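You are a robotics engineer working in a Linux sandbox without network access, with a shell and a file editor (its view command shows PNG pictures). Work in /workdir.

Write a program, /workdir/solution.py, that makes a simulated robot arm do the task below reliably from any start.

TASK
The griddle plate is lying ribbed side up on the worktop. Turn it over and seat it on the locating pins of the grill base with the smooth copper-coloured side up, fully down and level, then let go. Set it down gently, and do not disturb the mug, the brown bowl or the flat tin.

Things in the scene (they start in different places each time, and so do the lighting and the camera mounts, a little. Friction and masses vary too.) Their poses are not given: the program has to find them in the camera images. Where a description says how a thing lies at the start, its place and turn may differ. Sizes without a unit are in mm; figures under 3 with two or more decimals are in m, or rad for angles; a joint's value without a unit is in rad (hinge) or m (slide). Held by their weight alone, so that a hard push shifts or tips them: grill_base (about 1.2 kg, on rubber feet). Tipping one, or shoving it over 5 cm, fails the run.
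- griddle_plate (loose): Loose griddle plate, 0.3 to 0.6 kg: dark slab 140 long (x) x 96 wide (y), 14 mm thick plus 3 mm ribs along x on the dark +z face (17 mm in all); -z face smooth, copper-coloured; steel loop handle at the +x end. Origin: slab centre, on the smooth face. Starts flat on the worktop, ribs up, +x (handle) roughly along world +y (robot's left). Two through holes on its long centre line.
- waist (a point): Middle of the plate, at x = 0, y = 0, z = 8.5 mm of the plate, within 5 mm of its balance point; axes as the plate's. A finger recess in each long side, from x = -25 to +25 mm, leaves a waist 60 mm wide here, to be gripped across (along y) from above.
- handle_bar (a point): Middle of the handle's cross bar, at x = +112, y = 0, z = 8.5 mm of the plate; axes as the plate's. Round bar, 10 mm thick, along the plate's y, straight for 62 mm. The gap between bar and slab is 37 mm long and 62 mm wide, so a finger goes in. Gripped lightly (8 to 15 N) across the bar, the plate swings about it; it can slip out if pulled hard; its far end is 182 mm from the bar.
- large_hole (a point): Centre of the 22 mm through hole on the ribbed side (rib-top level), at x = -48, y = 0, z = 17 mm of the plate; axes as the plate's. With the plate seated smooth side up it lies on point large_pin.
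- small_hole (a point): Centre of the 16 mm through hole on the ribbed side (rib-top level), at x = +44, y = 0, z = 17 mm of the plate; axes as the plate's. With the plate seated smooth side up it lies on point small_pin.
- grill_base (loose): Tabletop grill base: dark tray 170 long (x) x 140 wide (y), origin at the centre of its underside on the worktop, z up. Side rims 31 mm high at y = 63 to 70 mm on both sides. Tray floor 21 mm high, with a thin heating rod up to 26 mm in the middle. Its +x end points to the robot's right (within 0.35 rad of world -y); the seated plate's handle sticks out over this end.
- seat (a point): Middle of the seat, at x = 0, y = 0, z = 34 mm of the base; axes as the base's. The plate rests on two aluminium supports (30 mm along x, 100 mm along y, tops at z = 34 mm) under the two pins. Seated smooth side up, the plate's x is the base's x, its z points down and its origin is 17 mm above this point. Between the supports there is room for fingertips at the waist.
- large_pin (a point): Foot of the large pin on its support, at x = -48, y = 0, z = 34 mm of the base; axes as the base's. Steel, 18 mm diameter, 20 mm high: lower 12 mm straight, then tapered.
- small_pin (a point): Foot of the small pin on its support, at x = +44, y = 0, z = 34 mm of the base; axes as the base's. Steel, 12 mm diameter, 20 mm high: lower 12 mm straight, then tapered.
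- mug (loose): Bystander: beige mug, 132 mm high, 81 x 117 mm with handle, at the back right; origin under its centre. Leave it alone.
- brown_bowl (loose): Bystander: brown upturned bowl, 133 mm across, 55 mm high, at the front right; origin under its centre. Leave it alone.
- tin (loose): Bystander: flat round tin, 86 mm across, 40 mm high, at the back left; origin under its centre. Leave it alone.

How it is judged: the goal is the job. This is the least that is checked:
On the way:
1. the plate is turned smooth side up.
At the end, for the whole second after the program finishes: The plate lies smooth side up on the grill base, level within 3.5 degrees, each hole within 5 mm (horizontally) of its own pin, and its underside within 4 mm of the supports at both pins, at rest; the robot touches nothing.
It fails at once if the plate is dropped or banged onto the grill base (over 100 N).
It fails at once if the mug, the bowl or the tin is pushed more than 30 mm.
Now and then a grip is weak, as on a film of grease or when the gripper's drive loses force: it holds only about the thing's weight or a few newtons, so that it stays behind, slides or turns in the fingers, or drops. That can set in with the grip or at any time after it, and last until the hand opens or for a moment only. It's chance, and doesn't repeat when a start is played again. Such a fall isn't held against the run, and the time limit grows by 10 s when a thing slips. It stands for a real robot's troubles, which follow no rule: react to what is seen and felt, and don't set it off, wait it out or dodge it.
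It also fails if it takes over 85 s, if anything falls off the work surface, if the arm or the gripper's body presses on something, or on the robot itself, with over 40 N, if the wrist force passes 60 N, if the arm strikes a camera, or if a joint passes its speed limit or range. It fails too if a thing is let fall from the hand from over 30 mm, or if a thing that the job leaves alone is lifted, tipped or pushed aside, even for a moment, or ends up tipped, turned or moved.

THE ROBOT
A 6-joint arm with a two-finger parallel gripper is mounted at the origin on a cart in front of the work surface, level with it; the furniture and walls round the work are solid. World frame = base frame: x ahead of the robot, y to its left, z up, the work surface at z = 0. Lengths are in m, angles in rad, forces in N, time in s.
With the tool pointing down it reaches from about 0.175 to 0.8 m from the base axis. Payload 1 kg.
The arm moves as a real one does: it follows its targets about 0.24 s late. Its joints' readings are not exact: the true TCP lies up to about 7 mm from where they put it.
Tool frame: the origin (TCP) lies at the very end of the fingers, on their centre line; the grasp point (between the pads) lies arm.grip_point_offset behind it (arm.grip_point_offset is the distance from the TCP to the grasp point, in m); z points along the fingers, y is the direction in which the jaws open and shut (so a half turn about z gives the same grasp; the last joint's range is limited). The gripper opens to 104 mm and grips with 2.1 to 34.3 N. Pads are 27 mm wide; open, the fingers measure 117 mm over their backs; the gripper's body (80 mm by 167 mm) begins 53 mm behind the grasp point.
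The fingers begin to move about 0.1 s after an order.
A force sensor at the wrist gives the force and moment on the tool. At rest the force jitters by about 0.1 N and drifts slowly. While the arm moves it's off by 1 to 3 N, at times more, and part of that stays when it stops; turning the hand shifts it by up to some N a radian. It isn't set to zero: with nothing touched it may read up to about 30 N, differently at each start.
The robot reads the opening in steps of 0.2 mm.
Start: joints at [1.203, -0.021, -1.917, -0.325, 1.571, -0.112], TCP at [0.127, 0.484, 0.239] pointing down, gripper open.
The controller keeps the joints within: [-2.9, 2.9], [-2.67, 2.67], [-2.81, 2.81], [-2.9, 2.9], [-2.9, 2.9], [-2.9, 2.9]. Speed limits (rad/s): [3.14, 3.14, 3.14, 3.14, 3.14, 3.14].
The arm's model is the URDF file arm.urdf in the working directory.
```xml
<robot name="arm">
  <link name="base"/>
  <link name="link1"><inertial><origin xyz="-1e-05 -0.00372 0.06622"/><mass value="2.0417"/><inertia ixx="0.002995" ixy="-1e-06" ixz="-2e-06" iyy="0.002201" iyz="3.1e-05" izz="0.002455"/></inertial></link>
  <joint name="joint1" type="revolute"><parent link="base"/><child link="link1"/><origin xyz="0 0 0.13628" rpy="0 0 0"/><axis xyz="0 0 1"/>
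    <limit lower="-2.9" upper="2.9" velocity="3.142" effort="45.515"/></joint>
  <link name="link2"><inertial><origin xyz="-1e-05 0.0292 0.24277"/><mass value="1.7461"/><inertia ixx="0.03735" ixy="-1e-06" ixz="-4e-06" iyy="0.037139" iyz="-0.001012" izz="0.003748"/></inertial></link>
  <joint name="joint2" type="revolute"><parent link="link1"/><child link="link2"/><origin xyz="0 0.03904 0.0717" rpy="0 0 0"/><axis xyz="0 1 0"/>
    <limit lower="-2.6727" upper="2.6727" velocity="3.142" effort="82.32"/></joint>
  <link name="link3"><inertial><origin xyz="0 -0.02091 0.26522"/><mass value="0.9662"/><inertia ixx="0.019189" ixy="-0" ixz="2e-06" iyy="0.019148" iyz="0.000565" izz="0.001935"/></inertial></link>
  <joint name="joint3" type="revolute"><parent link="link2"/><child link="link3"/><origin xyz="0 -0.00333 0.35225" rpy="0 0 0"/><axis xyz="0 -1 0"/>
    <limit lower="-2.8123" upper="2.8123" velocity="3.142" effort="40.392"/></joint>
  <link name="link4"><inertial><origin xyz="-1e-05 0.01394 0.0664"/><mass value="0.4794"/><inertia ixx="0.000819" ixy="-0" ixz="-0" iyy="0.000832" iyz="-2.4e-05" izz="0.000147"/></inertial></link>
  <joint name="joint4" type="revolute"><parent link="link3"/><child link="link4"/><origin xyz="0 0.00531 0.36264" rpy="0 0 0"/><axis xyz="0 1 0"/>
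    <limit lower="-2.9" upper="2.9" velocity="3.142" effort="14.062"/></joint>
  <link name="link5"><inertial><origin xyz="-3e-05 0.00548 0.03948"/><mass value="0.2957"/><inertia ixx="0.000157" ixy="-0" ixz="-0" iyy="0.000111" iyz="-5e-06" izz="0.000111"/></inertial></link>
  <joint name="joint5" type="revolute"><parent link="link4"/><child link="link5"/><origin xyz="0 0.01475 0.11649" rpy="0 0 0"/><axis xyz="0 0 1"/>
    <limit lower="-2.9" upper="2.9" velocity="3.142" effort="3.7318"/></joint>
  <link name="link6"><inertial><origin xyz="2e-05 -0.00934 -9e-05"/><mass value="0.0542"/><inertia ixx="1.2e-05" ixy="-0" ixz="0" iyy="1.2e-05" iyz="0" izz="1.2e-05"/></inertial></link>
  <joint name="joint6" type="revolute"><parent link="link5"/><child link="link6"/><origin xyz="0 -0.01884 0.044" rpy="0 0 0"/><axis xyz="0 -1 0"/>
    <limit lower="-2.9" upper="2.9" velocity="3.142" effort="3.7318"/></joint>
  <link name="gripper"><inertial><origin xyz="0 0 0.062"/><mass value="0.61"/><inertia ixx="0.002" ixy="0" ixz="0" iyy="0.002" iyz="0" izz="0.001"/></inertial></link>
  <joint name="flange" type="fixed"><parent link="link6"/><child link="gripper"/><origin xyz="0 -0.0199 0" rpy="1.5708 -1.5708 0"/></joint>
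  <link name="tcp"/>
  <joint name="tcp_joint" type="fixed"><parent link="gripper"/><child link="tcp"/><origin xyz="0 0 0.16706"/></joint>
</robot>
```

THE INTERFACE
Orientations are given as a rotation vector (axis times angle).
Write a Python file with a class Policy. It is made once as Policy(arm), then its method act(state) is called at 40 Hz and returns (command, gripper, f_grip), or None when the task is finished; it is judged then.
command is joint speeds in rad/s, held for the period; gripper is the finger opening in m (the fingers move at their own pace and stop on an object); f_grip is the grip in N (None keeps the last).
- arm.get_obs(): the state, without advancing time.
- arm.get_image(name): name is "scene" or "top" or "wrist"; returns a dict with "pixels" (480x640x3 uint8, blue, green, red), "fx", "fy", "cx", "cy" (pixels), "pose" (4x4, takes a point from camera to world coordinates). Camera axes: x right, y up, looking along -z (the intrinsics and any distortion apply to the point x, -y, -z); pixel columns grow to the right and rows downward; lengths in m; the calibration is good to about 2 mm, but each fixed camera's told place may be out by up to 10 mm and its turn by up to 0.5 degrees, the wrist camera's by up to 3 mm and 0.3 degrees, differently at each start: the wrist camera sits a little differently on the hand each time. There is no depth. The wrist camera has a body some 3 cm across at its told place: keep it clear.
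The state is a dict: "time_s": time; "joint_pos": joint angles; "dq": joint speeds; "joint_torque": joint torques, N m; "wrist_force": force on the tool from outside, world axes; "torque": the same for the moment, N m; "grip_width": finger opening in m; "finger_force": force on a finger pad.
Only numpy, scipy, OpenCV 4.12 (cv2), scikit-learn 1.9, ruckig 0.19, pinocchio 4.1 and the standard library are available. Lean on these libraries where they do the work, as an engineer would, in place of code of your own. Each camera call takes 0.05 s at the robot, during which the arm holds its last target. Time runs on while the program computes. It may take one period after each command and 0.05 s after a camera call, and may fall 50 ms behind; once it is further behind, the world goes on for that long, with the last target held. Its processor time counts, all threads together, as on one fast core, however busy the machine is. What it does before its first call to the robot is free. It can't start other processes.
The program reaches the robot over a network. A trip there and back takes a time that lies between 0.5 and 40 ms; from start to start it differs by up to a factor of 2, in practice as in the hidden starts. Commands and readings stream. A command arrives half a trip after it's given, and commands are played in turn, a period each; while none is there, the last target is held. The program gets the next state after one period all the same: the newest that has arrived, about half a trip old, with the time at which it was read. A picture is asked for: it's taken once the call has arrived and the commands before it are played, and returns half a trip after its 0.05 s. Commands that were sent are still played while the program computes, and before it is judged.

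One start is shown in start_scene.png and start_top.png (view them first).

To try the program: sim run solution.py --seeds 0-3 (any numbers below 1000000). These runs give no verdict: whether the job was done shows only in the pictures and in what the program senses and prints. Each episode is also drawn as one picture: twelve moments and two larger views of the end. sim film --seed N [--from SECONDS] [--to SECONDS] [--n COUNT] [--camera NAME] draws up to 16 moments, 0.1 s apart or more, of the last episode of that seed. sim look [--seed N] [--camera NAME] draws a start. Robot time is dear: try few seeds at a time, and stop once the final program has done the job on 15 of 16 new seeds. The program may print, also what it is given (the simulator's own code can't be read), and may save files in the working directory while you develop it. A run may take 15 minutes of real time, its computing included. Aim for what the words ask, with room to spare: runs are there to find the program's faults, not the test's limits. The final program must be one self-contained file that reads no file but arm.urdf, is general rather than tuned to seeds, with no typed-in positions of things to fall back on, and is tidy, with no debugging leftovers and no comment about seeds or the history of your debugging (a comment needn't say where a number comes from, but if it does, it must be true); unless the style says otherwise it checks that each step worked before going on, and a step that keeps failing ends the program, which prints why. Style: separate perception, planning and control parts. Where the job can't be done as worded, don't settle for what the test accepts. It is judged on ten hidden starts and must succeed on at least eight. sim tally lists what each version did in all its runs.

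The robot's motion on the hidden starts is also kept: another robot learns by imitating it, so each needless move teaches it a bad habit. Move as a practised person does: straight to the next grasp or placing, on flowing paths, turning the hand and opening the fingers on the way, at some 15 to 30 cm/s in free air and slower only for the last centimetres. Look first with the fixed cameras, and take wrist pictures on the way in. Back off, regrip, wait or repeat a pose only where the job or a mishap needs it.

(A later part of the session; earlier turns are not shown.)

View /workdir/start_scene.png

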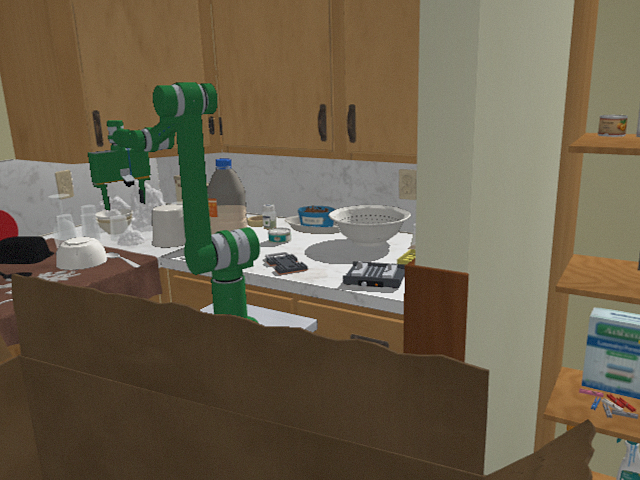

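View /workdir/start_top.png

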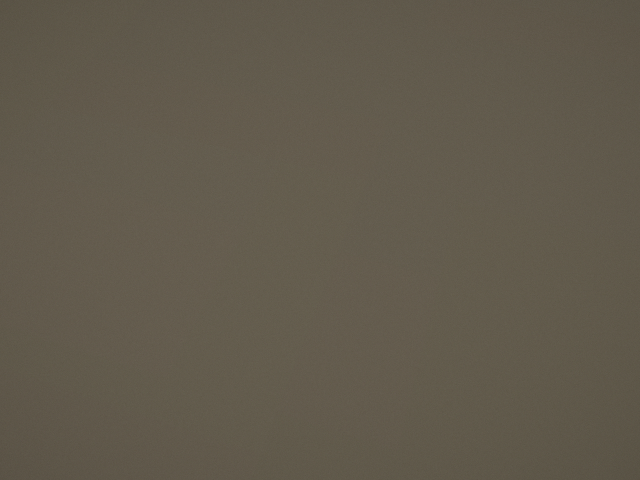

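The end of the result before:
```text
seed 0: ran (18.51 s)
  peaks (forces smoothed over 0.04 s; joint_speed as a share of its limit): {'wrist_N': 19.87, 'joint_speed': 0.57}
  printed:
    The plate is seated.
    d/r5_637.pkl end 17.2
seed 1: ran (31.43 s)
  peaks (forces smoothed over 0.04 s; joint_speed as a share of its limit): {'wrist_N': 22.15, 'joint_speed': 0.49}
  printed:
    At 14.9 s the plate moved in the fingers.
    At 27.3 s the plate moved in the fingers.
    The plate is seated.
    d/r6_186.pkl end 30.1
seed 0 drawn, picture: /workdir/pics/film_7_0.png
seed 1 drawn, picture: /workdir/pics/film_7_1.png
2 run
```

```bash
cd /workdir; python3 show.py d/r5_637.pkl 0 20 5 >o5; python3 show.py d/r5_637.pkl d/r6_186.pkl | tail -n +12; cat o5
```

View /workdir/t.png

```text
d/r6_186.pkl
  0  0.00 scene               ribs     514.1  -134.9  -1.2 yaw   90.43 tilt  0.02  0.05 m 0.72 s 1.00 moved [ 8.1  5.1 -1.2]
  0  0.00 scene               base     590.6   292.6   0.0 yaw  -71.77 tilt -0.05 -0.03 m 0.89 s 0.58 moved [-3.4  4.6  0.0]
  2  1.93 wrist  find_things  base     569.4   286.0  -6.9 yaw  -70.19 tilt  0.04  0.07 m 0.98 s 0.96 moved [ 2.8 -2.6 -6.9]
  3  3.45 wrist  take_bar     ribs     498.4  -135.5  -4.8 yaw   91.44 tilt  0.10 -0.08 m 0.89 s 0.95 moved [ 0.3 -4.6 -4.8]
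  4 11.10 wrist  take_waist   copper   494.5  -101.5  -3.9 yaw  -88.49 tilt  0.11  0.04 m 0.86 s 0.98 moved [ 1.0 -0.0 -3.9]
  5 14.85 wrist  seat         copper   558.1   231.2  70.7 yaw  -72.70 tilt  0.29 -0.00 m 1.00 s 0.34 moved [-0.6 -0.5 -1.0]
  5 14.85 wrist  seat         copper   558.1   231.2  70.7 yaw  -72.71 tilt  0.32  0.01 m 1.00 s 0.34 moved [-0.6 -0.5 -1.0]
  6 17.57 wrist  recover      copper   334.9  -148.0  29.2 yaw  -87.33 tilt -23.16  1.35 m 0.30 s 0.54 moved [  2.2  -3.3 -10.8]
  6 17.57 wrist  recover      copper   325.8  -147.5  20.1 yaw  -87.15 tilt -12.77 -2.49 m 0.29 s 0.55 moved [-1.9  2.2 -7.7]
  6 17.57 wrist  recover      ribs     691.7   -35.0  50.0 yaw  -83.45 tilt -6.98 -6.43 m 0.20 s 0.62 moved [5.7 1.0 5.0]
  6 17.57 wrist  recover      ribs     691.3   -34.9  50.8 yaw  -83.37 tilt -7.10 -6.71 m 0.20 s 0.62 moved [-0.4  0.1  0.8]
  7 22.48 wrist  recover      copper   563.8   271.5  44.1 yaw  -72.05 tilt -16.42 -6.61 m 0.98 s 0.92 moved [ 1.8 15.5 44.1]
  7 22.48 wrist  recover      copper   563.8   271.6  44.2 yaw  -72.05 tilt -16.45 -6.65 m 0.98 s 0.92 moved [0.0 0.0 0.1]
  7 22.48 wrist  recover      copper   563.9   271.6  44.3 yaw  107.99 tilt -16.59 -6.57 m 0.61 s 1.00 moved [0.0 0.0 0.0]
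  7 22.48 wrist  recover      base     570.2   282.3  -5.7 yaw  -70.26 tilt  0.05  0.06 m 0.89 s 0.56 moved [ 0.8 -3.7  1.2]
  8 24.78 wrist  take_waist   copper   563.4   271.2  43.1 yaw  -71.99 tilt -16.70 -6.39 m 0.99 s 0.93 moved [-0.4 -0.4 -1.1]
  9 27.18 wrist  seat         copper   563.9   275.7  69.4 yaw  -71.38 tilt -11.57 -4.19 m 1.00 s 0.34 moved [-0.7 -0.3 -1.6]
  9 27.18 wrist  seat         copper   563.9   275.7  69.4 yaw  -71.39 tilt -11.56 -4.16 m 1.00 s 0.34 moved [-0.7 -0.3 -1.6]
 10 28.73 wrist  recover      base     569.4   282.7  -5.3 yaw  -70.21 tilt  0.05  0.06 m 1.00 s 0.34 moved [-0.8  0.4  0.4]
 10 28.73 wrist  recover      copper   569.7   281.9  30.0 yaw  -70.67 tilt  0.16 -0.06 m 0.99 s 1.00 moved [-4.3  5.9 30.0]
 10 28.73 wrist  recover      copper   569.7   281.9  30.0 yaw  109.32 tilt  0.18  0.06 m 0.60 s 1.00 moved [ 0.0 -0.0 -0.0]
 10 28.73 wrist  recover      base     569.4   282.7  -5.3 yaw  -70.21 tilt  0.05  0.06 m 1.00 s 0.34 moved [-0.8  0.4  0.4]
d/r5_637.pkl
  0  0.00 scene               ribs     559.0   203.6   0.4 yaw   65.28 tilt  0.02 -0.06 m 0.66 s 1.00 moved [5.0 3.6 0.4]
  0  0.00 scene               base     480.9  -149.6   2.1 yaw  -80.85 tilt -0.01 -0.10 m 0.89 s 1.00 moved [-9.1 -5.6  2.1]
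  2  1.95 wrist  find_things  base     476.0  -143.1  -3.4 yaw  -79.96 tilt  0.15  0.08 m 0.88 s 0.92 moved [-0.9 -5.5 -3.4]
  3  2.92 wrist  take_bar     ribs     538.8   205.5  -3.6 yaw   64.69 tilt  0.04 -0.04 m 0.91 s 0.95 moved [-4.2  1.9 -3.6]
  4 10.57 wrist  take_waist   copper   519.4   165.9  -3.6 yaw -115.61 tilt  0.05 -0.01 m 0.97 s 0.99 moved [ 0.7  3.0 -3.6]
  5 14.03 wrist  seat         copper   484.9   -89.5  76.2 yaw  -85.59 tilt  0.09  0.15 m 0.90 s 0.41 moved [ 0.9 -0.0  0.8]
  5 14.03 wrist  seat         base     479.0  -144.1  -3.7 yaw  -79.88 tilt  0.15  0.08 m 0.42 s 0.20 moved [ 3.0 -1.0 -0.2]
  6 14.55 wrist  seat         copper   477.0  -145.3  66.6 yaw  -79.64 tilt -0.20  0.18 m 0.96 s 0.40 moved [-0.0  0.1  0.1]
  6 14.55 wrist  seat         base     478.9  -145.6  -3.7 yaw  -80.10 tilt  0.16  0.08 m 0.47 s 0.39 moved [ 3.0 -2.5 -0.2]
  7 17.16 wrist  seat         copper   476.6  -137.4  31.1 yaw  -80.11 tilt  0.07 -0.40 m 0.92 s 0.87 moved [0.7 5.7 0.5]
find_thing 0.00 [125.8 482.9 237.0] [75.3  0.4  0.1] v   0 dr [0.0 0.0 0.0] F [0.0 0.0 0.0] w 103.7 0.0
find_thing 0.23 [125.8 482.9 237.0] [75.3  0.4  0.1] v   0 dr [-0.0  0.0  0.0] F [ 0.2  0.0 -0.1] w 103.7 0.0
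find_thing 0.35 [126.4 483.1 237.6] [75.3  0.2  0.0] v  14 dr [-0.6  1.2  0.5] F [-0.0  1.1  0.4] w 103.7 0.0
find_thing 0.47 [130.8 479.4 239.2] [74.5 -0.2 -0.8] v  82 dr [-2.1  3.2  1.5] F [ 0.3 -0.0 -0.4] w 103.7 0.0
find_thing 0.60 [143.8 467.3 240.4] [71.9 -0.8 -2.7] v 170 dr [-3.0  4.5  1.3] F [-1.3  0.1 -0.1] w 103.7 0.0
find_thing 0.72 [163.4 449.0 242.4] [68.0 -1.8 -5.5] v 231 dr [-3.6  5.7  1.2] F [-1.5 -1.8 -0.2] w 103.7 0.0
find_thing 0.85 [186.5 427.2 244.8] [63.1 -3.0 -8.9] v 261 dr [-3.8  6.4  1.2] F [ 0.8 -2.0  0.4] w 103.7 0.0
find_thing 0.97 [210.9 404.0 247.2] [ 58.1  -4.3 -12.6] v 273 dr [-3.8  6.7  1.1] F [-1.4 -1.1 -0.6] w 103.7 0.0
find_thing 1.10 [235.8 380.2 249.6] [ 53.1  -5.6 -16.3] v 278 dr [-3.8  6.8  0.9] F [ 1.2 -0.5 -0.3] w 103.7 0.0
find_thing 1.23 [260.9 356.1 252.1] [ 48.0  -6.9 -20.0] v 279 dr [-3.8  6.9  0.8] F [ 1.8 -0.2  0.1] w 103.7 0.0
find_thing 1.35 [286.2 332.1 254.8] [ 42.8  -8.3 -23.7] v 280 dr [-3.6  7.1  1.0] F [ 0.5  1.0 -2.1] w 103.7 0.0
find_thing 1.48 [311.1 307.7 257.9] [ 37.7  -9.7 -27.5] v 281 dr [-3.8  6.8  1.5] F [ 1.9 -0.5  1.4] w 103.7 0.0
find_thing 1.60 [335.5 282.8 259.0] [ 32.6 -10.9 -31.2] v 279 dr [-4.5  6.1  0.0] F [1.9 0.4 1.2] w 103.7 0.0
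find_thing 1.73 [360.3 258.9 261.6] [ 27.5 -12.2 -34.9] v 272 dr [-4.6  5.8  0.2] F [ 2.9 -0.2 -0.1] w 103.7 0.0
find_thing 1.85 [383.9 238.7 263.0] [ 22.6 -13.3 -37.9] v 236 dr [-4.7  4.4  0.9] F [ 3.0 -2.4 -0.1] w 103.7 0.0
find_again 2.02 [416.8 227.1 258.5] [ 15.7 -13.3 -38.5] v 197 dr [-5.2  0.6  3.7] F [ 3.4 -1.7 -0.1] w 103.7 0.0
take_bar   2.15 [438.4 228.2 250.8] [ 11.1 -12.5 -36.9] v 181 dr [-5.0 -2.4  4.9] F [ 1.2 -1.6 -0.1] w 103.7 0.0
take_bar   2.27 [460.6 238.5 240.1] [  6.4 -11.1 -33.9] v 229 dr [-6.2 -1.0  5.6] F [ 3.1 -0.8  1.2] w 103.7 0.0
take_bar   2.40 [487.1 249.9 227.0] [  0.8  -9.4 -30.2] v 260 dr [-6.1 -1.5  6.2] F [ 2.3 -3.1 -0.8] w 103.7 0.0
take_bar   2.52 [514.7 262.8 212.5] [ -5.2  -7.5 -26.0] v 273 dr [-6.0 -1.6  6.4] F [ 0.2 -3.6  0.2] w 103.7 0.0
take_bar   2.65 [542.8 276.0 197.6] [-11.3  -5.4 -21.8] v 275 dr [-5.8 -1.7  6.3] F [ 3.0 -3.4  0.6] w 103.7 0.0
take_bar   2.77 [569.3 287.5 183.3] [-17.0  -3.5 -17.9] v 246 dr [-4.4 -2.3  5.6] F [ 4.1 -2.4 -2.4] w 103.7 0.0
take_bar   2.90 [589.6 294.1 171.4] [-21.3  -1.9 -15.0] v 170 dr [-1.7 -4.1  4.5] F [ 3.2 -4.5  0.6] w 103.7 0.0
take_bar   3.08 [602.5 300.7 157.3] [-24.0  -0.8 -12.5] v  95 dr [ 0.5 -2.8  4.7] F [ 2.6 -2.8  0.7] w 103.7 0.0
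take_bar   3.20 [606.8 303.9 147.7] [-24.5  -0.7 -11.0] v  95 dr [ 2.7 -0.8  7.4] F [ 1.9 -4.5  0.3] w 79.4 0.0
take_bar   3.33 [605.2 305.0 130.9] [-24.9  -0.6  -9.6] v 149 dr [ 4.2 -0.4  7.9] F [ 3.7 -5.4 -0.3] w 45.2 0.0
take_bar   3.45 [599.1 305.9 110.7] [-25.2  -0.5  -8.1] v 174 dr [ 4.8 -0.1  7.8] F [ 1.5 -4.0  1.3] w 36.8 0.0
take_bar   3.58 [593.6 307.4  90.0] [-25.3  -0.5  -6.5] v 170 dr [3.8 1.0 7.5] F [ 2.5 -4.7 -0.2] w 36.1 0.0
take_bar   3.70 [590.2 309.5  69.7] [-25.2  -0.4  -4.9] v 164 dr [2.4 2.9 7.5] F [ 1.9 -4.5  0.5] w 36.1 0.0
take_bar   3.83 [589.4 309.3  49.7] [-25.3  -0.4  -3.3] v 160 dr [2.3 2.6 7.4] F [ 3.6 -4.3  0.4] w 36.1 0.0
take_bar   3.95 [588.9 309.0  31.0] [-25.3  -0.4  -1.9] v 143 dr [2.0 2.3 6.6] F [ 2.1 -3.2 -0.8] w 36.1 0.0
take_bar   4.08 [588.7 308.3  17.0] [-25.4  -0.4  -0.8] v  96 dr [1.9 1.6 5.1] F [ 2.6 -4.4  0.6] w 36.1 0.0
take_bar   4.20 [589.2 306.9   9.1] [-25.5  -0.4  -0.2] v  54 dr [2.4 0.2 4.2] F [ 2.6 -4.4  0.5] w 36.1 0.0
take_bar   4.33 [589.3 305.9   4.3] [-25.5  -0.4   0.1] v  36 dr [ 2.6 -0.8  3.4] F [ 1.7 -3.8 -0.2] w 36.1 0.0
take_bar   4.45 [588.8 306.3   0.9] [-25.4  -0.4   0.1] v  25 dr [ 2.1 -0.4  2.9] F [ 2.4 -3.5 -0.6] w 36.1 0.0
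take_bar   4.58 [588.5 306.7  -1.9] [-25.4  -0.4   0.2] v  22 dr [ 1.8 -0.0  2.6] F [ 2.1 -3.8 -0.3] w 36.1 0.0
close_on   4.70 [588.5 306.8  -4.1] [-25.4  -0.4   0.2] v  15 dr [1.7 0.1 2.7] F [-1.0 -5.1  4.6] w 36.1 2.3
close_on   4.83 [589.3 306.8  -4.2] [-25.3  -0.6   0.3] v   9 dr [2.5 0.1 4.2] F [-1.1 -6.6  7.4] w 34.0 3.8
close_on   4.95 [589.9 305.7  -4.2] [-25.3  -0.6   0.3] v  10 dr [ 3.2 -1.0  3.0] F [ 2.5 -4.4  3.1] w 9.5 14.2
turn_over  5.08 [589.9 305.7  -4.2] [-25.2  -0.6   0.3] v   1 dr [ 3.1 -1.0  2.2] F [ 4.9 -4.2  2.8] w 9.5 14.5
turn_over  5.20 [589.7 305.8  -4.2] [-25.3  -0.5   0.3] v   3 dr [ 2.9 -1.0  1.8] F [ 5.1 -4.4  2.6] w 9.5 14.3
turn_over  5.33 [588.6 306.1  -4.2] [-25.3  -0.3   0.3] v  15 dr [ 1.9 -0.6  0.7] F [ 4.3 -4.5  0.4] w 9.5 13.2
turn_over  5.45 [585.5 307.4  -2.8] [-25.2   0.0   1.3] v  33 dr [-1.3  0.4 -2.9] F [ 2.4 -4.6 -1.4] w 9.8 12.0
turn_over  5.58 [586.1 308.3   7.3] [-25.3   0.0   4.2] v  98 dr [-1.3  0.2 -4.4] F [ 1.6 -4.8 -0.5] w 9.5 12.0
turn_over  5.70 [587.3 311.0  23.1] [-25.4   0.1   8.7] v 142 dr [-1.5 -0.0 -6.0] F [ 1.9 -5.3 -0.6] w 9.5 12.0
turn_over  5.83 [589.5 315.5  42.8] [-25.5   0.2  14.0] v 168 dr [-1.5 -0.1 -6.8] F [ 2.5 -5.8 -1.3] w 9.5 12.0
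turn_over  5.95 [592.0 320.7  63.6] [-25.4   0.2  19.2] v 174 dr [-1.4 -0.1 -6.9] F [ 3.9 -4.4 -0.7] w 9.5 12.0
turn_over  6.08 [594.3 325.5  84.2] [-25.4   0.1  24.3] v 167 dr [-1.2  0.2 -6.6] F [ 2.0 -2.9 -1.3] w 9.5 12.0
turn_over  6.20 [595.7 328.5 103.3] [-25.4   0.1  29.3] v 149 dr [-0.9  0.8 -6.3] F [ 1.7 -4.3 -1.3] w 9.5 12.0
turn_over  6.33 [595.5 328.2 120.3] [-25.3   0.1  33.7] v 132 dr [-0.6  1.5 -5.9] F [ 0.8 -4.9 -0.3] w 9.5 12.0
turn_over  6.45 [593.1 323.2 135.0] [-25.3   0.2  36.9] v 125 dr [-0.4  2.3 -5.5] F [ 2.0 -3.4 -2.5] w 9.5 12.0
turn_over  6.58 [588.5 312.5 147.7] [-25.3   0.0  37.9] v 145 dr [ 0.5  3.1 -3.9] F [ 0.9 -4.4 -2.2] w 9.5 12.0
turn_over  6.70 [581.8 297.4 156.7] [-25.4   0.1  35.4] v 154 dr [ 1.7  4.7 -2.4] F [ 4.2 -3.9 -0.3] w 9.5 12.0
turn_over  6.83 [573.9 281.6 163.6] [-25.3  -0.1  30.2] v 148 dr [3.1 8.5 0.5] F [ 4.1 -3.7  1.0] w 9.5 12.0
turn_over  6.95 [565.2 263.8 168.6] [-25.3  -0.2  23.8] v 173 dr [ 4.4 12.1  4.3] F [ 2.0 -1.9  6.9] w 9.5 12.0
turn_over  7.08 [556.4 243.1 170.5] [-25.5  -0.3  15.7] v 183 dr [ 6.3 13.8  6.6] F [ 0.3 -1.6 11.3] w 9.5 12.0
turn_over  7.20 [547.2 220.6 169.8] [-25.4  -0.8   6.7] v 200 dr [ 7.9 14.1  8.4] F [-2.1 -2.2 13.9] w 9.5 12.0
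turn_over  7.33 [537.5 197.7 167.8] [-25.2  -1.2  -0.4] v 200 dr [ 8.5 13.2 11.2] F [-0.3 -2.2 15.0] w 9.5 12.0
turn_over  7.45 [528.1 173.6 162.6] [-25.1  -1.6  -4.4] v 225 dr [ 8.9  9.8 13.2] F [-3.7 -3.7 17.8] w 9.5 12.0
turn_over  7.58 [519.3 148.4 153.1] [-25.3  -1.7  -6.2] v 241 dr [ 9.2  3.7 13.2] F [-3.5 -9.7 16.1] w 9.8 12.0
turn_over  7.70 [509.1 129.6 138.8] [-25.4  -1.3  -6.6] v 220 dr [ 7.4  2.6 10.7] F [-1.9 -6.8  6.8] w 9.5 12.0
turn_over  7.83 [498.3 113.7 120.1] [-25.6  -0.6  -6.5] v 202 dr [4.1 2.7 6.3] F [ 0.9 -5.2  1.7] w 9.5 12.0
turn_over  7.95 [491.4  99.7 103.6] [-25.6  -0.6  -5.8] v 183 dr [3.8 2.7 6.7] F [ 0.4 -5.3  2.2] w 9.5 12.0
turn_over  8.07 [485.3  87.6  84.3] [-25.6  -0.5  -5.0] v 189 dr [3.4 2.4 6.6] F [ 1.0 -4.1  0.4] w 9.5 12.0
turn_over  8.20 [480.5  77.8  63.4] [-25.5  -0.4  -4.0] v 189 dr [3.0 2.1 6.4] F [-0.1 -4.6  0.6] w 9.5 12.0
turn_over  8.32 [476.8  70.6  41.9] [-25.5  -0.3  -2.8] v 180 dr [2.5 1.6 6.1] F [ 1.6 -7.4  0.7] w 9.5 12.0
turn_over  8.45 [474.2  66.1  22.6] [-25.6  -0.3  -1.6] v 148 dr [1.8 1.1 5.2] F [ 0.2 -5.4 -0.2] w 9.5 12.0
turn_over  8.57 [472.8  64.1   9.2] [-25.6  -0.2  -0.6] v  92 dr [1.3 1.0 4.0] F [ 2.4 -4.9 -1.9] w 9.5 12.0
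turn_over  8.70 [472.4  63.3   2.2] [-25.5  -0.3  -0.1] v  44 dr [1.3 1.1 3.1] F [ 2.2 -4.9 -0.6] w 9.5 12.0
release    8.82 [472.3  63.0  -1.0] [-25.4  -0.3   0.2] v  19 dr [1.4 1.1 2.4] F [ 2.3 -3.6 -1.5] w 9.5 12.0
turn_over  8.95 [472.5  62.3  -2.2] [-25.3  -0.4   0.2] v  10 dr [1.6 0.5 2.2] F [ 1.4 -4.1 -0.1] w 27.0 0.0
turn_over  9.07 [472.4  61.7  -2.8] [-25.3  -0.4   0.1] v   9 dr [ 1.6 -0.1  1.9] F [ 1.9 -4.3  0.2] w 35.4 0.0
take_waist 9.20 [471.8  61.2  -2.5] [-25.3  -0.3  -0.0] v  13 dr [ 1.0 -0.5 -0.2] F [ 2.1 -4.5 -0.7] w 35.9 0.0
take_waist 9.32 [471.3  61.1   6.6] [-25.3  -0.2  -0.1] v 104 dr [ 0.5 -0.6 -3.1] F [ 2.9 -3.7 -0.5] w 36.1 0.0
take_waist 9.45 [471.1  61.1  26.7] [-25.6  -0.1  -0.1] v 185 dr [-0.0 -1.2 -5.9] F [ 2.2 -3.8  0.9] w 36.1 0.0
take_waist 9.57 [473.3  63.1  51.9] [-27.7  -0.3  -0.0] v 200 dr [ 0.8 -2.2 -5.2] F [ 3.1 -4.5 -0.2] w 60.4 0.0
take_waist 9.70 [476.5  69.2  70.1] [-33.3  -0.3   0.0] v 137 dr [ 0.5 -3.2 -2.8] F [ 2.3 -4.0  0.0] w 81.9 0.0
take_waist 9.82 [480.6  78.9  78.8] [-42.0  -0.3   0.1] v 104 dr [-0.3 -3.9 -1.4] F [ 2.8 -4.4 -0.2] w 83.8 0.0
take_waist 9.95 [486.1  90.5  83.6] [-52.3  -0.3   0.2] v 110 dr [-0.4 -4.3  0.6] F [ 0.5 -4.2 -0.8] w 84.0 0.0
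take_waist 10.07 [491.8 102.9  85.2] [-63.3  -0.3   0.3] v 111 dr [-0.6 -4.4  1.0] F [ 0.9 -3.7 -0.5] w 84.0 0.0
take_waist 10.20 [497.8 115.6  85.8] [-74.6  -0.2   0.3] v 113 dr [-0.7 -4.5  1.2] F [-0.3 -4.2 -1.0] w 84.0 0.0
take_waist 10.32 [503.9 128.4  86.2] [-86.0  -0.1   0.3] v 113 dr [-0.6 -4.5  1.3] F [ 0.9 -6.2 -0.4] w 84.0 0.0
take_waist 10.45 [509.7 141.0  86.5] [-97.1  -0.1   0.4] v 109 dr [-0.5 -4.0  1.3] F [-1.3 -4.6 -0.9] w 84.0 0.0
find_again 10.57 [513.9 152.6  86.6] [-105.8    0.0    0.4] v  94 dr [-0.7 -1.7  1.4] F [-1.2 -6.4  0.9] w 84.0 0.0
take_waist 10.75 [517.1 160.9  86.7] [-112.4    0.1    0.3] v  34 dr [-0.5  0.3  1.3] F [-1.8 -6.5  0.8] w 84.0 0.0
take_waist 10.88 [518.3 162.9  86.6] [-114.2    0.1    0.3] v  15 dr [-0.2  0.2  1.5] F [-1.9 -6.2  0.1] w 84.0 0.0
take_waist 11.00 [519.5 164.6  84.9] [-115.0    0.1    0.3] v  26 dr [0.4 0.0 2.3] F [-1.3 -5.7 -0.4] w 84.0 0.0
take_waist 11.12 [521.1 165.5  78.8] [-115.4    0.2    0.4] v  61 dr [1.7 0.1 4.2] F [-2.4 -6.1  0.2] w 84.0 0.0
take_waist 11.25 [522.0 165.9  66.7] [-115.5    0.2    0.4] v 117 dr [2.6 0.2 5.6] F [-1.6 -5.0  0.5] w 84.0 0.0
take_waist 11.38 [522.0 166.0  50.2] [-115.6    0.2    0.4] v 136 dr [2.6 0.1 5.8] F [-1.8 -6.5  0.0] w 84.0 0.0
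take_waist 11.50 [522.0 166.0  32.7] [-115.6    0.2    0.4] v 140 dr [2.5 0.1 5.6] F [-1.7 -6.0 -2.6] w 84.0 0.0
take_waist 11.62 [521.7 165.9  17.1] [-115.6    0.1    0.3] v 115 dr [ 2.2 -0.0  4.5] F [-2.2 -6.3  0.6] w 84.0 0.0
take_waist 11.75 [521.4 165.7   6.8] [-115.6    0.1    0.3] v  67 dr [ 1.9 -0.2  3.2] F [-1.4 -6.7 -0.1] w 84.0 0.0
close_on   11.88 [521.3 165.5   2.1] [-115.7    0.1    0.3] v  28 dr [ 1.9 -0.4  2.4] F [-2.1 -6.1 -0.5] w 84.0 0.0
close_on   12.00 [521.3 165.3   0.2] [-115.7    0.2    0.3] v  11 dr [ 1.9 -0.6  2.1] F [-1.4 -5.8 -0.4] w 72.4 0.0
close_on   12.12 [521.2 165.6  -0.2] [-115.7    0.2    0.3] v   0 dr [ 1.7 -0.3  2.2] F [-4.6 -6.7  4.3] w 59.9 30.0
seat       12.25 [521.2 165.7  -0.3] [-115.7    0.3    0.3] v   1 dr [ 1.8 -0.3  2.3] F [-5.1 -6.5  4.8] w 59.9 30.0
seat       12.38 [521.2 165.7  -0.3] [-115.7    0.3    0.3] v   0 dr [ 1.8 -0.2  1.5] F [-5.0 -6.4  4.5] w 59.9 30.0
seat       12.50 [518.9 164.8   0.9] [-115.7   -0.1   -0.1] v  37 dr [-0.6 -1.2 -3.5] F [-2.1 -4.8 -4.4] w 59.9 30.0
seat       12.62 [518.6 164.9  14.0] [-115.7   -0.1   -0.1] v 129 dr [-0.9 -1.0 -5.5] F [-2.0 -5.4 -3.1] w 59.9 30.0
seat       12.75 [518.3 165.2  34.0] [-115.6   -0.1   -0.1] v 173 dr [-1.0  0.1 -6.5] F [-3.2 -6.3 -2.1] w 59.9 30.0
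seat       12.88 [517.6 164.5  54.9] [-114.7    0.1   -0.1] v 158 dr [-1.0  5.0 -4.9] F [-2.9 -3.1 -2.9] w 59.9 30.0
seat       13.00 [517.8 151.4  70.1] [-113.2    0.2    0.2] v 161 dr [ 1.3  7.0 -1.3] F [-1.1 -6.4 -2.2] w 59.9 30.0
seat       13.12 [514.8 128.9  76.1] [-110.7    0.1    0.2] v 202 dr [ 1.5  8.3 -0.4] F [-2.0 -5.3 -1.3] w 59.9 30.0
seat       13.25 [511.0 101.1  78.1] [-107.5    0.1    0.1] v 233 dr [ 1.5  8.6 -0.3] F [-1.0 -5.0 -3.1] w 59.9 30.0
seat       13.38 [507.2  71.2  78.9] [-104.1    0.0    0.1] v 244 dr [ 1.8  8.7 -0.2] F [-1.1 -4.3 -3.9] w 59.9 30.0
seat       13.50 [503.2  40.6  79.2] [-100.6    0.0    0.1] v 248 dr [ 2.0  8.6 -0.2] F [-1.9 -4.9 -3.6] w 59.9 30.0
seat       13.62 [499.2   9.8  79.3] [-97.1   0.0   0.1] v 249 dr [ 2.2  8.6 -0.2] F [-2.4 -5.4 -4.5] w 59.9 30.0
seat       13.75 [495.2 -21.1  79.4] [-93.5   0.1   0.2] v 249 dr [ 2.3  8.7 -0.2] F [-1.1 -4.9 -2.4] w 59.9 30.0
seat       13.88 [491.2 -52.0  79.4] [-90.0   0.1   0.2] v 249 dr [ 2.5  8.7 -0.2] F [-1.9 -5.5 -3.7] w 59.9 30.0
seat       14.00 [486.8 -82.8  79.4] [-86.4   0.1   0.2] v 248 dr [ 2.2  8.0 -0.2] F [-1.0 -4.7 -0.8] w 59.9 30.0
seat       14.18 [ 480.6 -118.8   79.7] [-82.7  -0.1   0.2] v 150 dr [0.4 3.8 0.2] F [-0.6 -5.1 -2.5] w 59.9 30.0
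seat       14.30 [ 478.3 -132.1   79.2] [-81.0  -0.1   0.1] v  91 dr [-0.3  2.1  0.7] F [ 0.1 -5.4 -2.5] w 59.9 30.0
seat       14.43 [ 477.5 -139.7   75.1] [-80.2  -0.1   0.2] v  67 dr [0.1 1.1 2.0] F [-0.3 -5.8 -3.3] w 59.9 30.0
line_up    14.55 [ 477.7 -144.5   69.9] [-79.8  -0.1   0.3] v  48 dr [ 1.1 -0.0  2.6] F [ 0.3 -5.8 -3.3] w 59.9 30.0
lower_onto 14.73 [ 477.6 -146.9   66.0] [-79.6  -0.1   0.4] v  16 dr [ 1.4 -0.8  2.1] F [ 0.0 -5.8 -3.0] w 59.9 30.0
lower_onto 14.86 [ 477.3 -146.7   64.9] [-79.7  -0.1   0.4] v  11 dr [ 1.4 -1.3  2.0] F [-0.2 -6.0 -3.4] w 59.9 30.0
lower_onto 14.98 [ 476.8 -145.1   63.2] [-79.9  -0.2   0.4] v  24 dr [ 1.2 -1.6  2.2] F [-0.4 -5.5 -3.3] w 59.9 30.0
lower_onto 15.11 [ 476.6 -143.2   60.5] [-80.0  -0.2   0.4] v  26 dr [ 1.3 -0.7  2.2] F [-0.2 -5.3 -2.5] w 59.9 30.0
lower_onto 15.23 [ 476.8 -141.6   57.3] [-80.0  -0.2   0.3] v  29 dr [1.5 0.4 2.2] F [ 0.4 -5.7 -3.2] w 59.9 30.0
lower_onto 15.36 [ 476.7 -141.5   53.9] [-79.9  -0.3   0.3] v  30 dr [1.4 0.4 2.2] F [ 0.3 -6.2 -3.4] w 59.9 30.0
lower_onto 15.48 [ 476.7 -141.8   50.5] [-80.0  -0.2   0.3] v  26 dr [1.5 0.1 2.3] F [-1.5 -5.1 -0.3] w 59.9 30.0
lower_onto 15.61 [ 478.3 -141.0   48.5] [-80.1  -0.1   0.6] v  23 dr [3.1 0.8 3.8] F [ 1.0 -3.3  0.9] w 59.9 30.0
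lower_onto 15.73 [ 478.3 -140.5   44.8] [-79.9  -0.0   0.7] v  28 dr [3.1 1.3 3.6] F [ 0.7 -0.6  3.3] w 59.9 30.0
lower_onto 15.86 [ 477.4 -141.0   40.5] [-79.9  -0.1   0.5] v  46 dr [2.2 0.8 2.7] F [ 2.4 -1.8 -1.6] w 59.9 30.0
lower_onto 15.98 [ 477.1 -140.6   36.4] [-80.0  -0.0   0.4] v  27 dr [1.8 1.0 2.2] F [ 2.3 -0.6 -0.1] w 59.9 30.0
release    16.11 [ 477.5 -141.2   34.1] [-80.2  -0.2   0.5] v  15 dr [2.3 0.2 3.3] F [-5.0  4.7 14.3] w 59.9 30.0
release    16.23 [ 475.2 -145.7   32.1] [-80.4  -0.8  -0.0] v  70 dr [-0.0 -4.4  1.9] F [-0.2 -5.6 -0.9] w 70.8 0.0
seat       16.36 [ 474.9 -145.3   31.7] [-80.4  -0.5   0.0] v  16 dr [-0.3 -4.1  0.5] F [ 0.3 -6.0  0.1] w 77.4 0.0
seat       16.48 [ 475.0 -143.8   32.3] [-80.3  -0.3   0.0] v  17 dr [-0.3 -2.6 -0.4] F [ 0.5 -5.7 -0.5] w 77.9 0.0
seat       16.61 [ 474.4 -142.9   37.1] [-80.2  -0.3  -0.0] v  54 dr [-0.8 -1.8 -2.1] F [ 0.1 -5.8 -0.7] w 78.1 0.0
seat       16.73 [ 474.7 -142.9   51.1] [-80.2  -0.2  -0.0] v 135 dr [-0.5 -1.7 -3.8] F [ 0.2 -4.3 -0.1] w 78.1 0.0
seat       16.86 [ 475.4 -143.4   72.5] [-80.3  -0.3   0.1] v 183 dr [ 0.1 -2.3 -4.6] F [ 1.0 -6.6  0.4] w 78.1 0.0
seat       16.98 [ 476.0 -143.6   95.0] [-80.3  -0.3   0.2] v 172 dr [ 0.7 -2.5 -3.5] F [ 0.6 -5.7  0.6] w 78.1 0.0
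seat       17.11 [ 476.0 -143.3  110.8] [-80.2  -0.4   0.2] v 104 dr [ 0.8 -2.2 -1.4] F [ 0.1 -5.2  2.0] w 78.1 0.0
```

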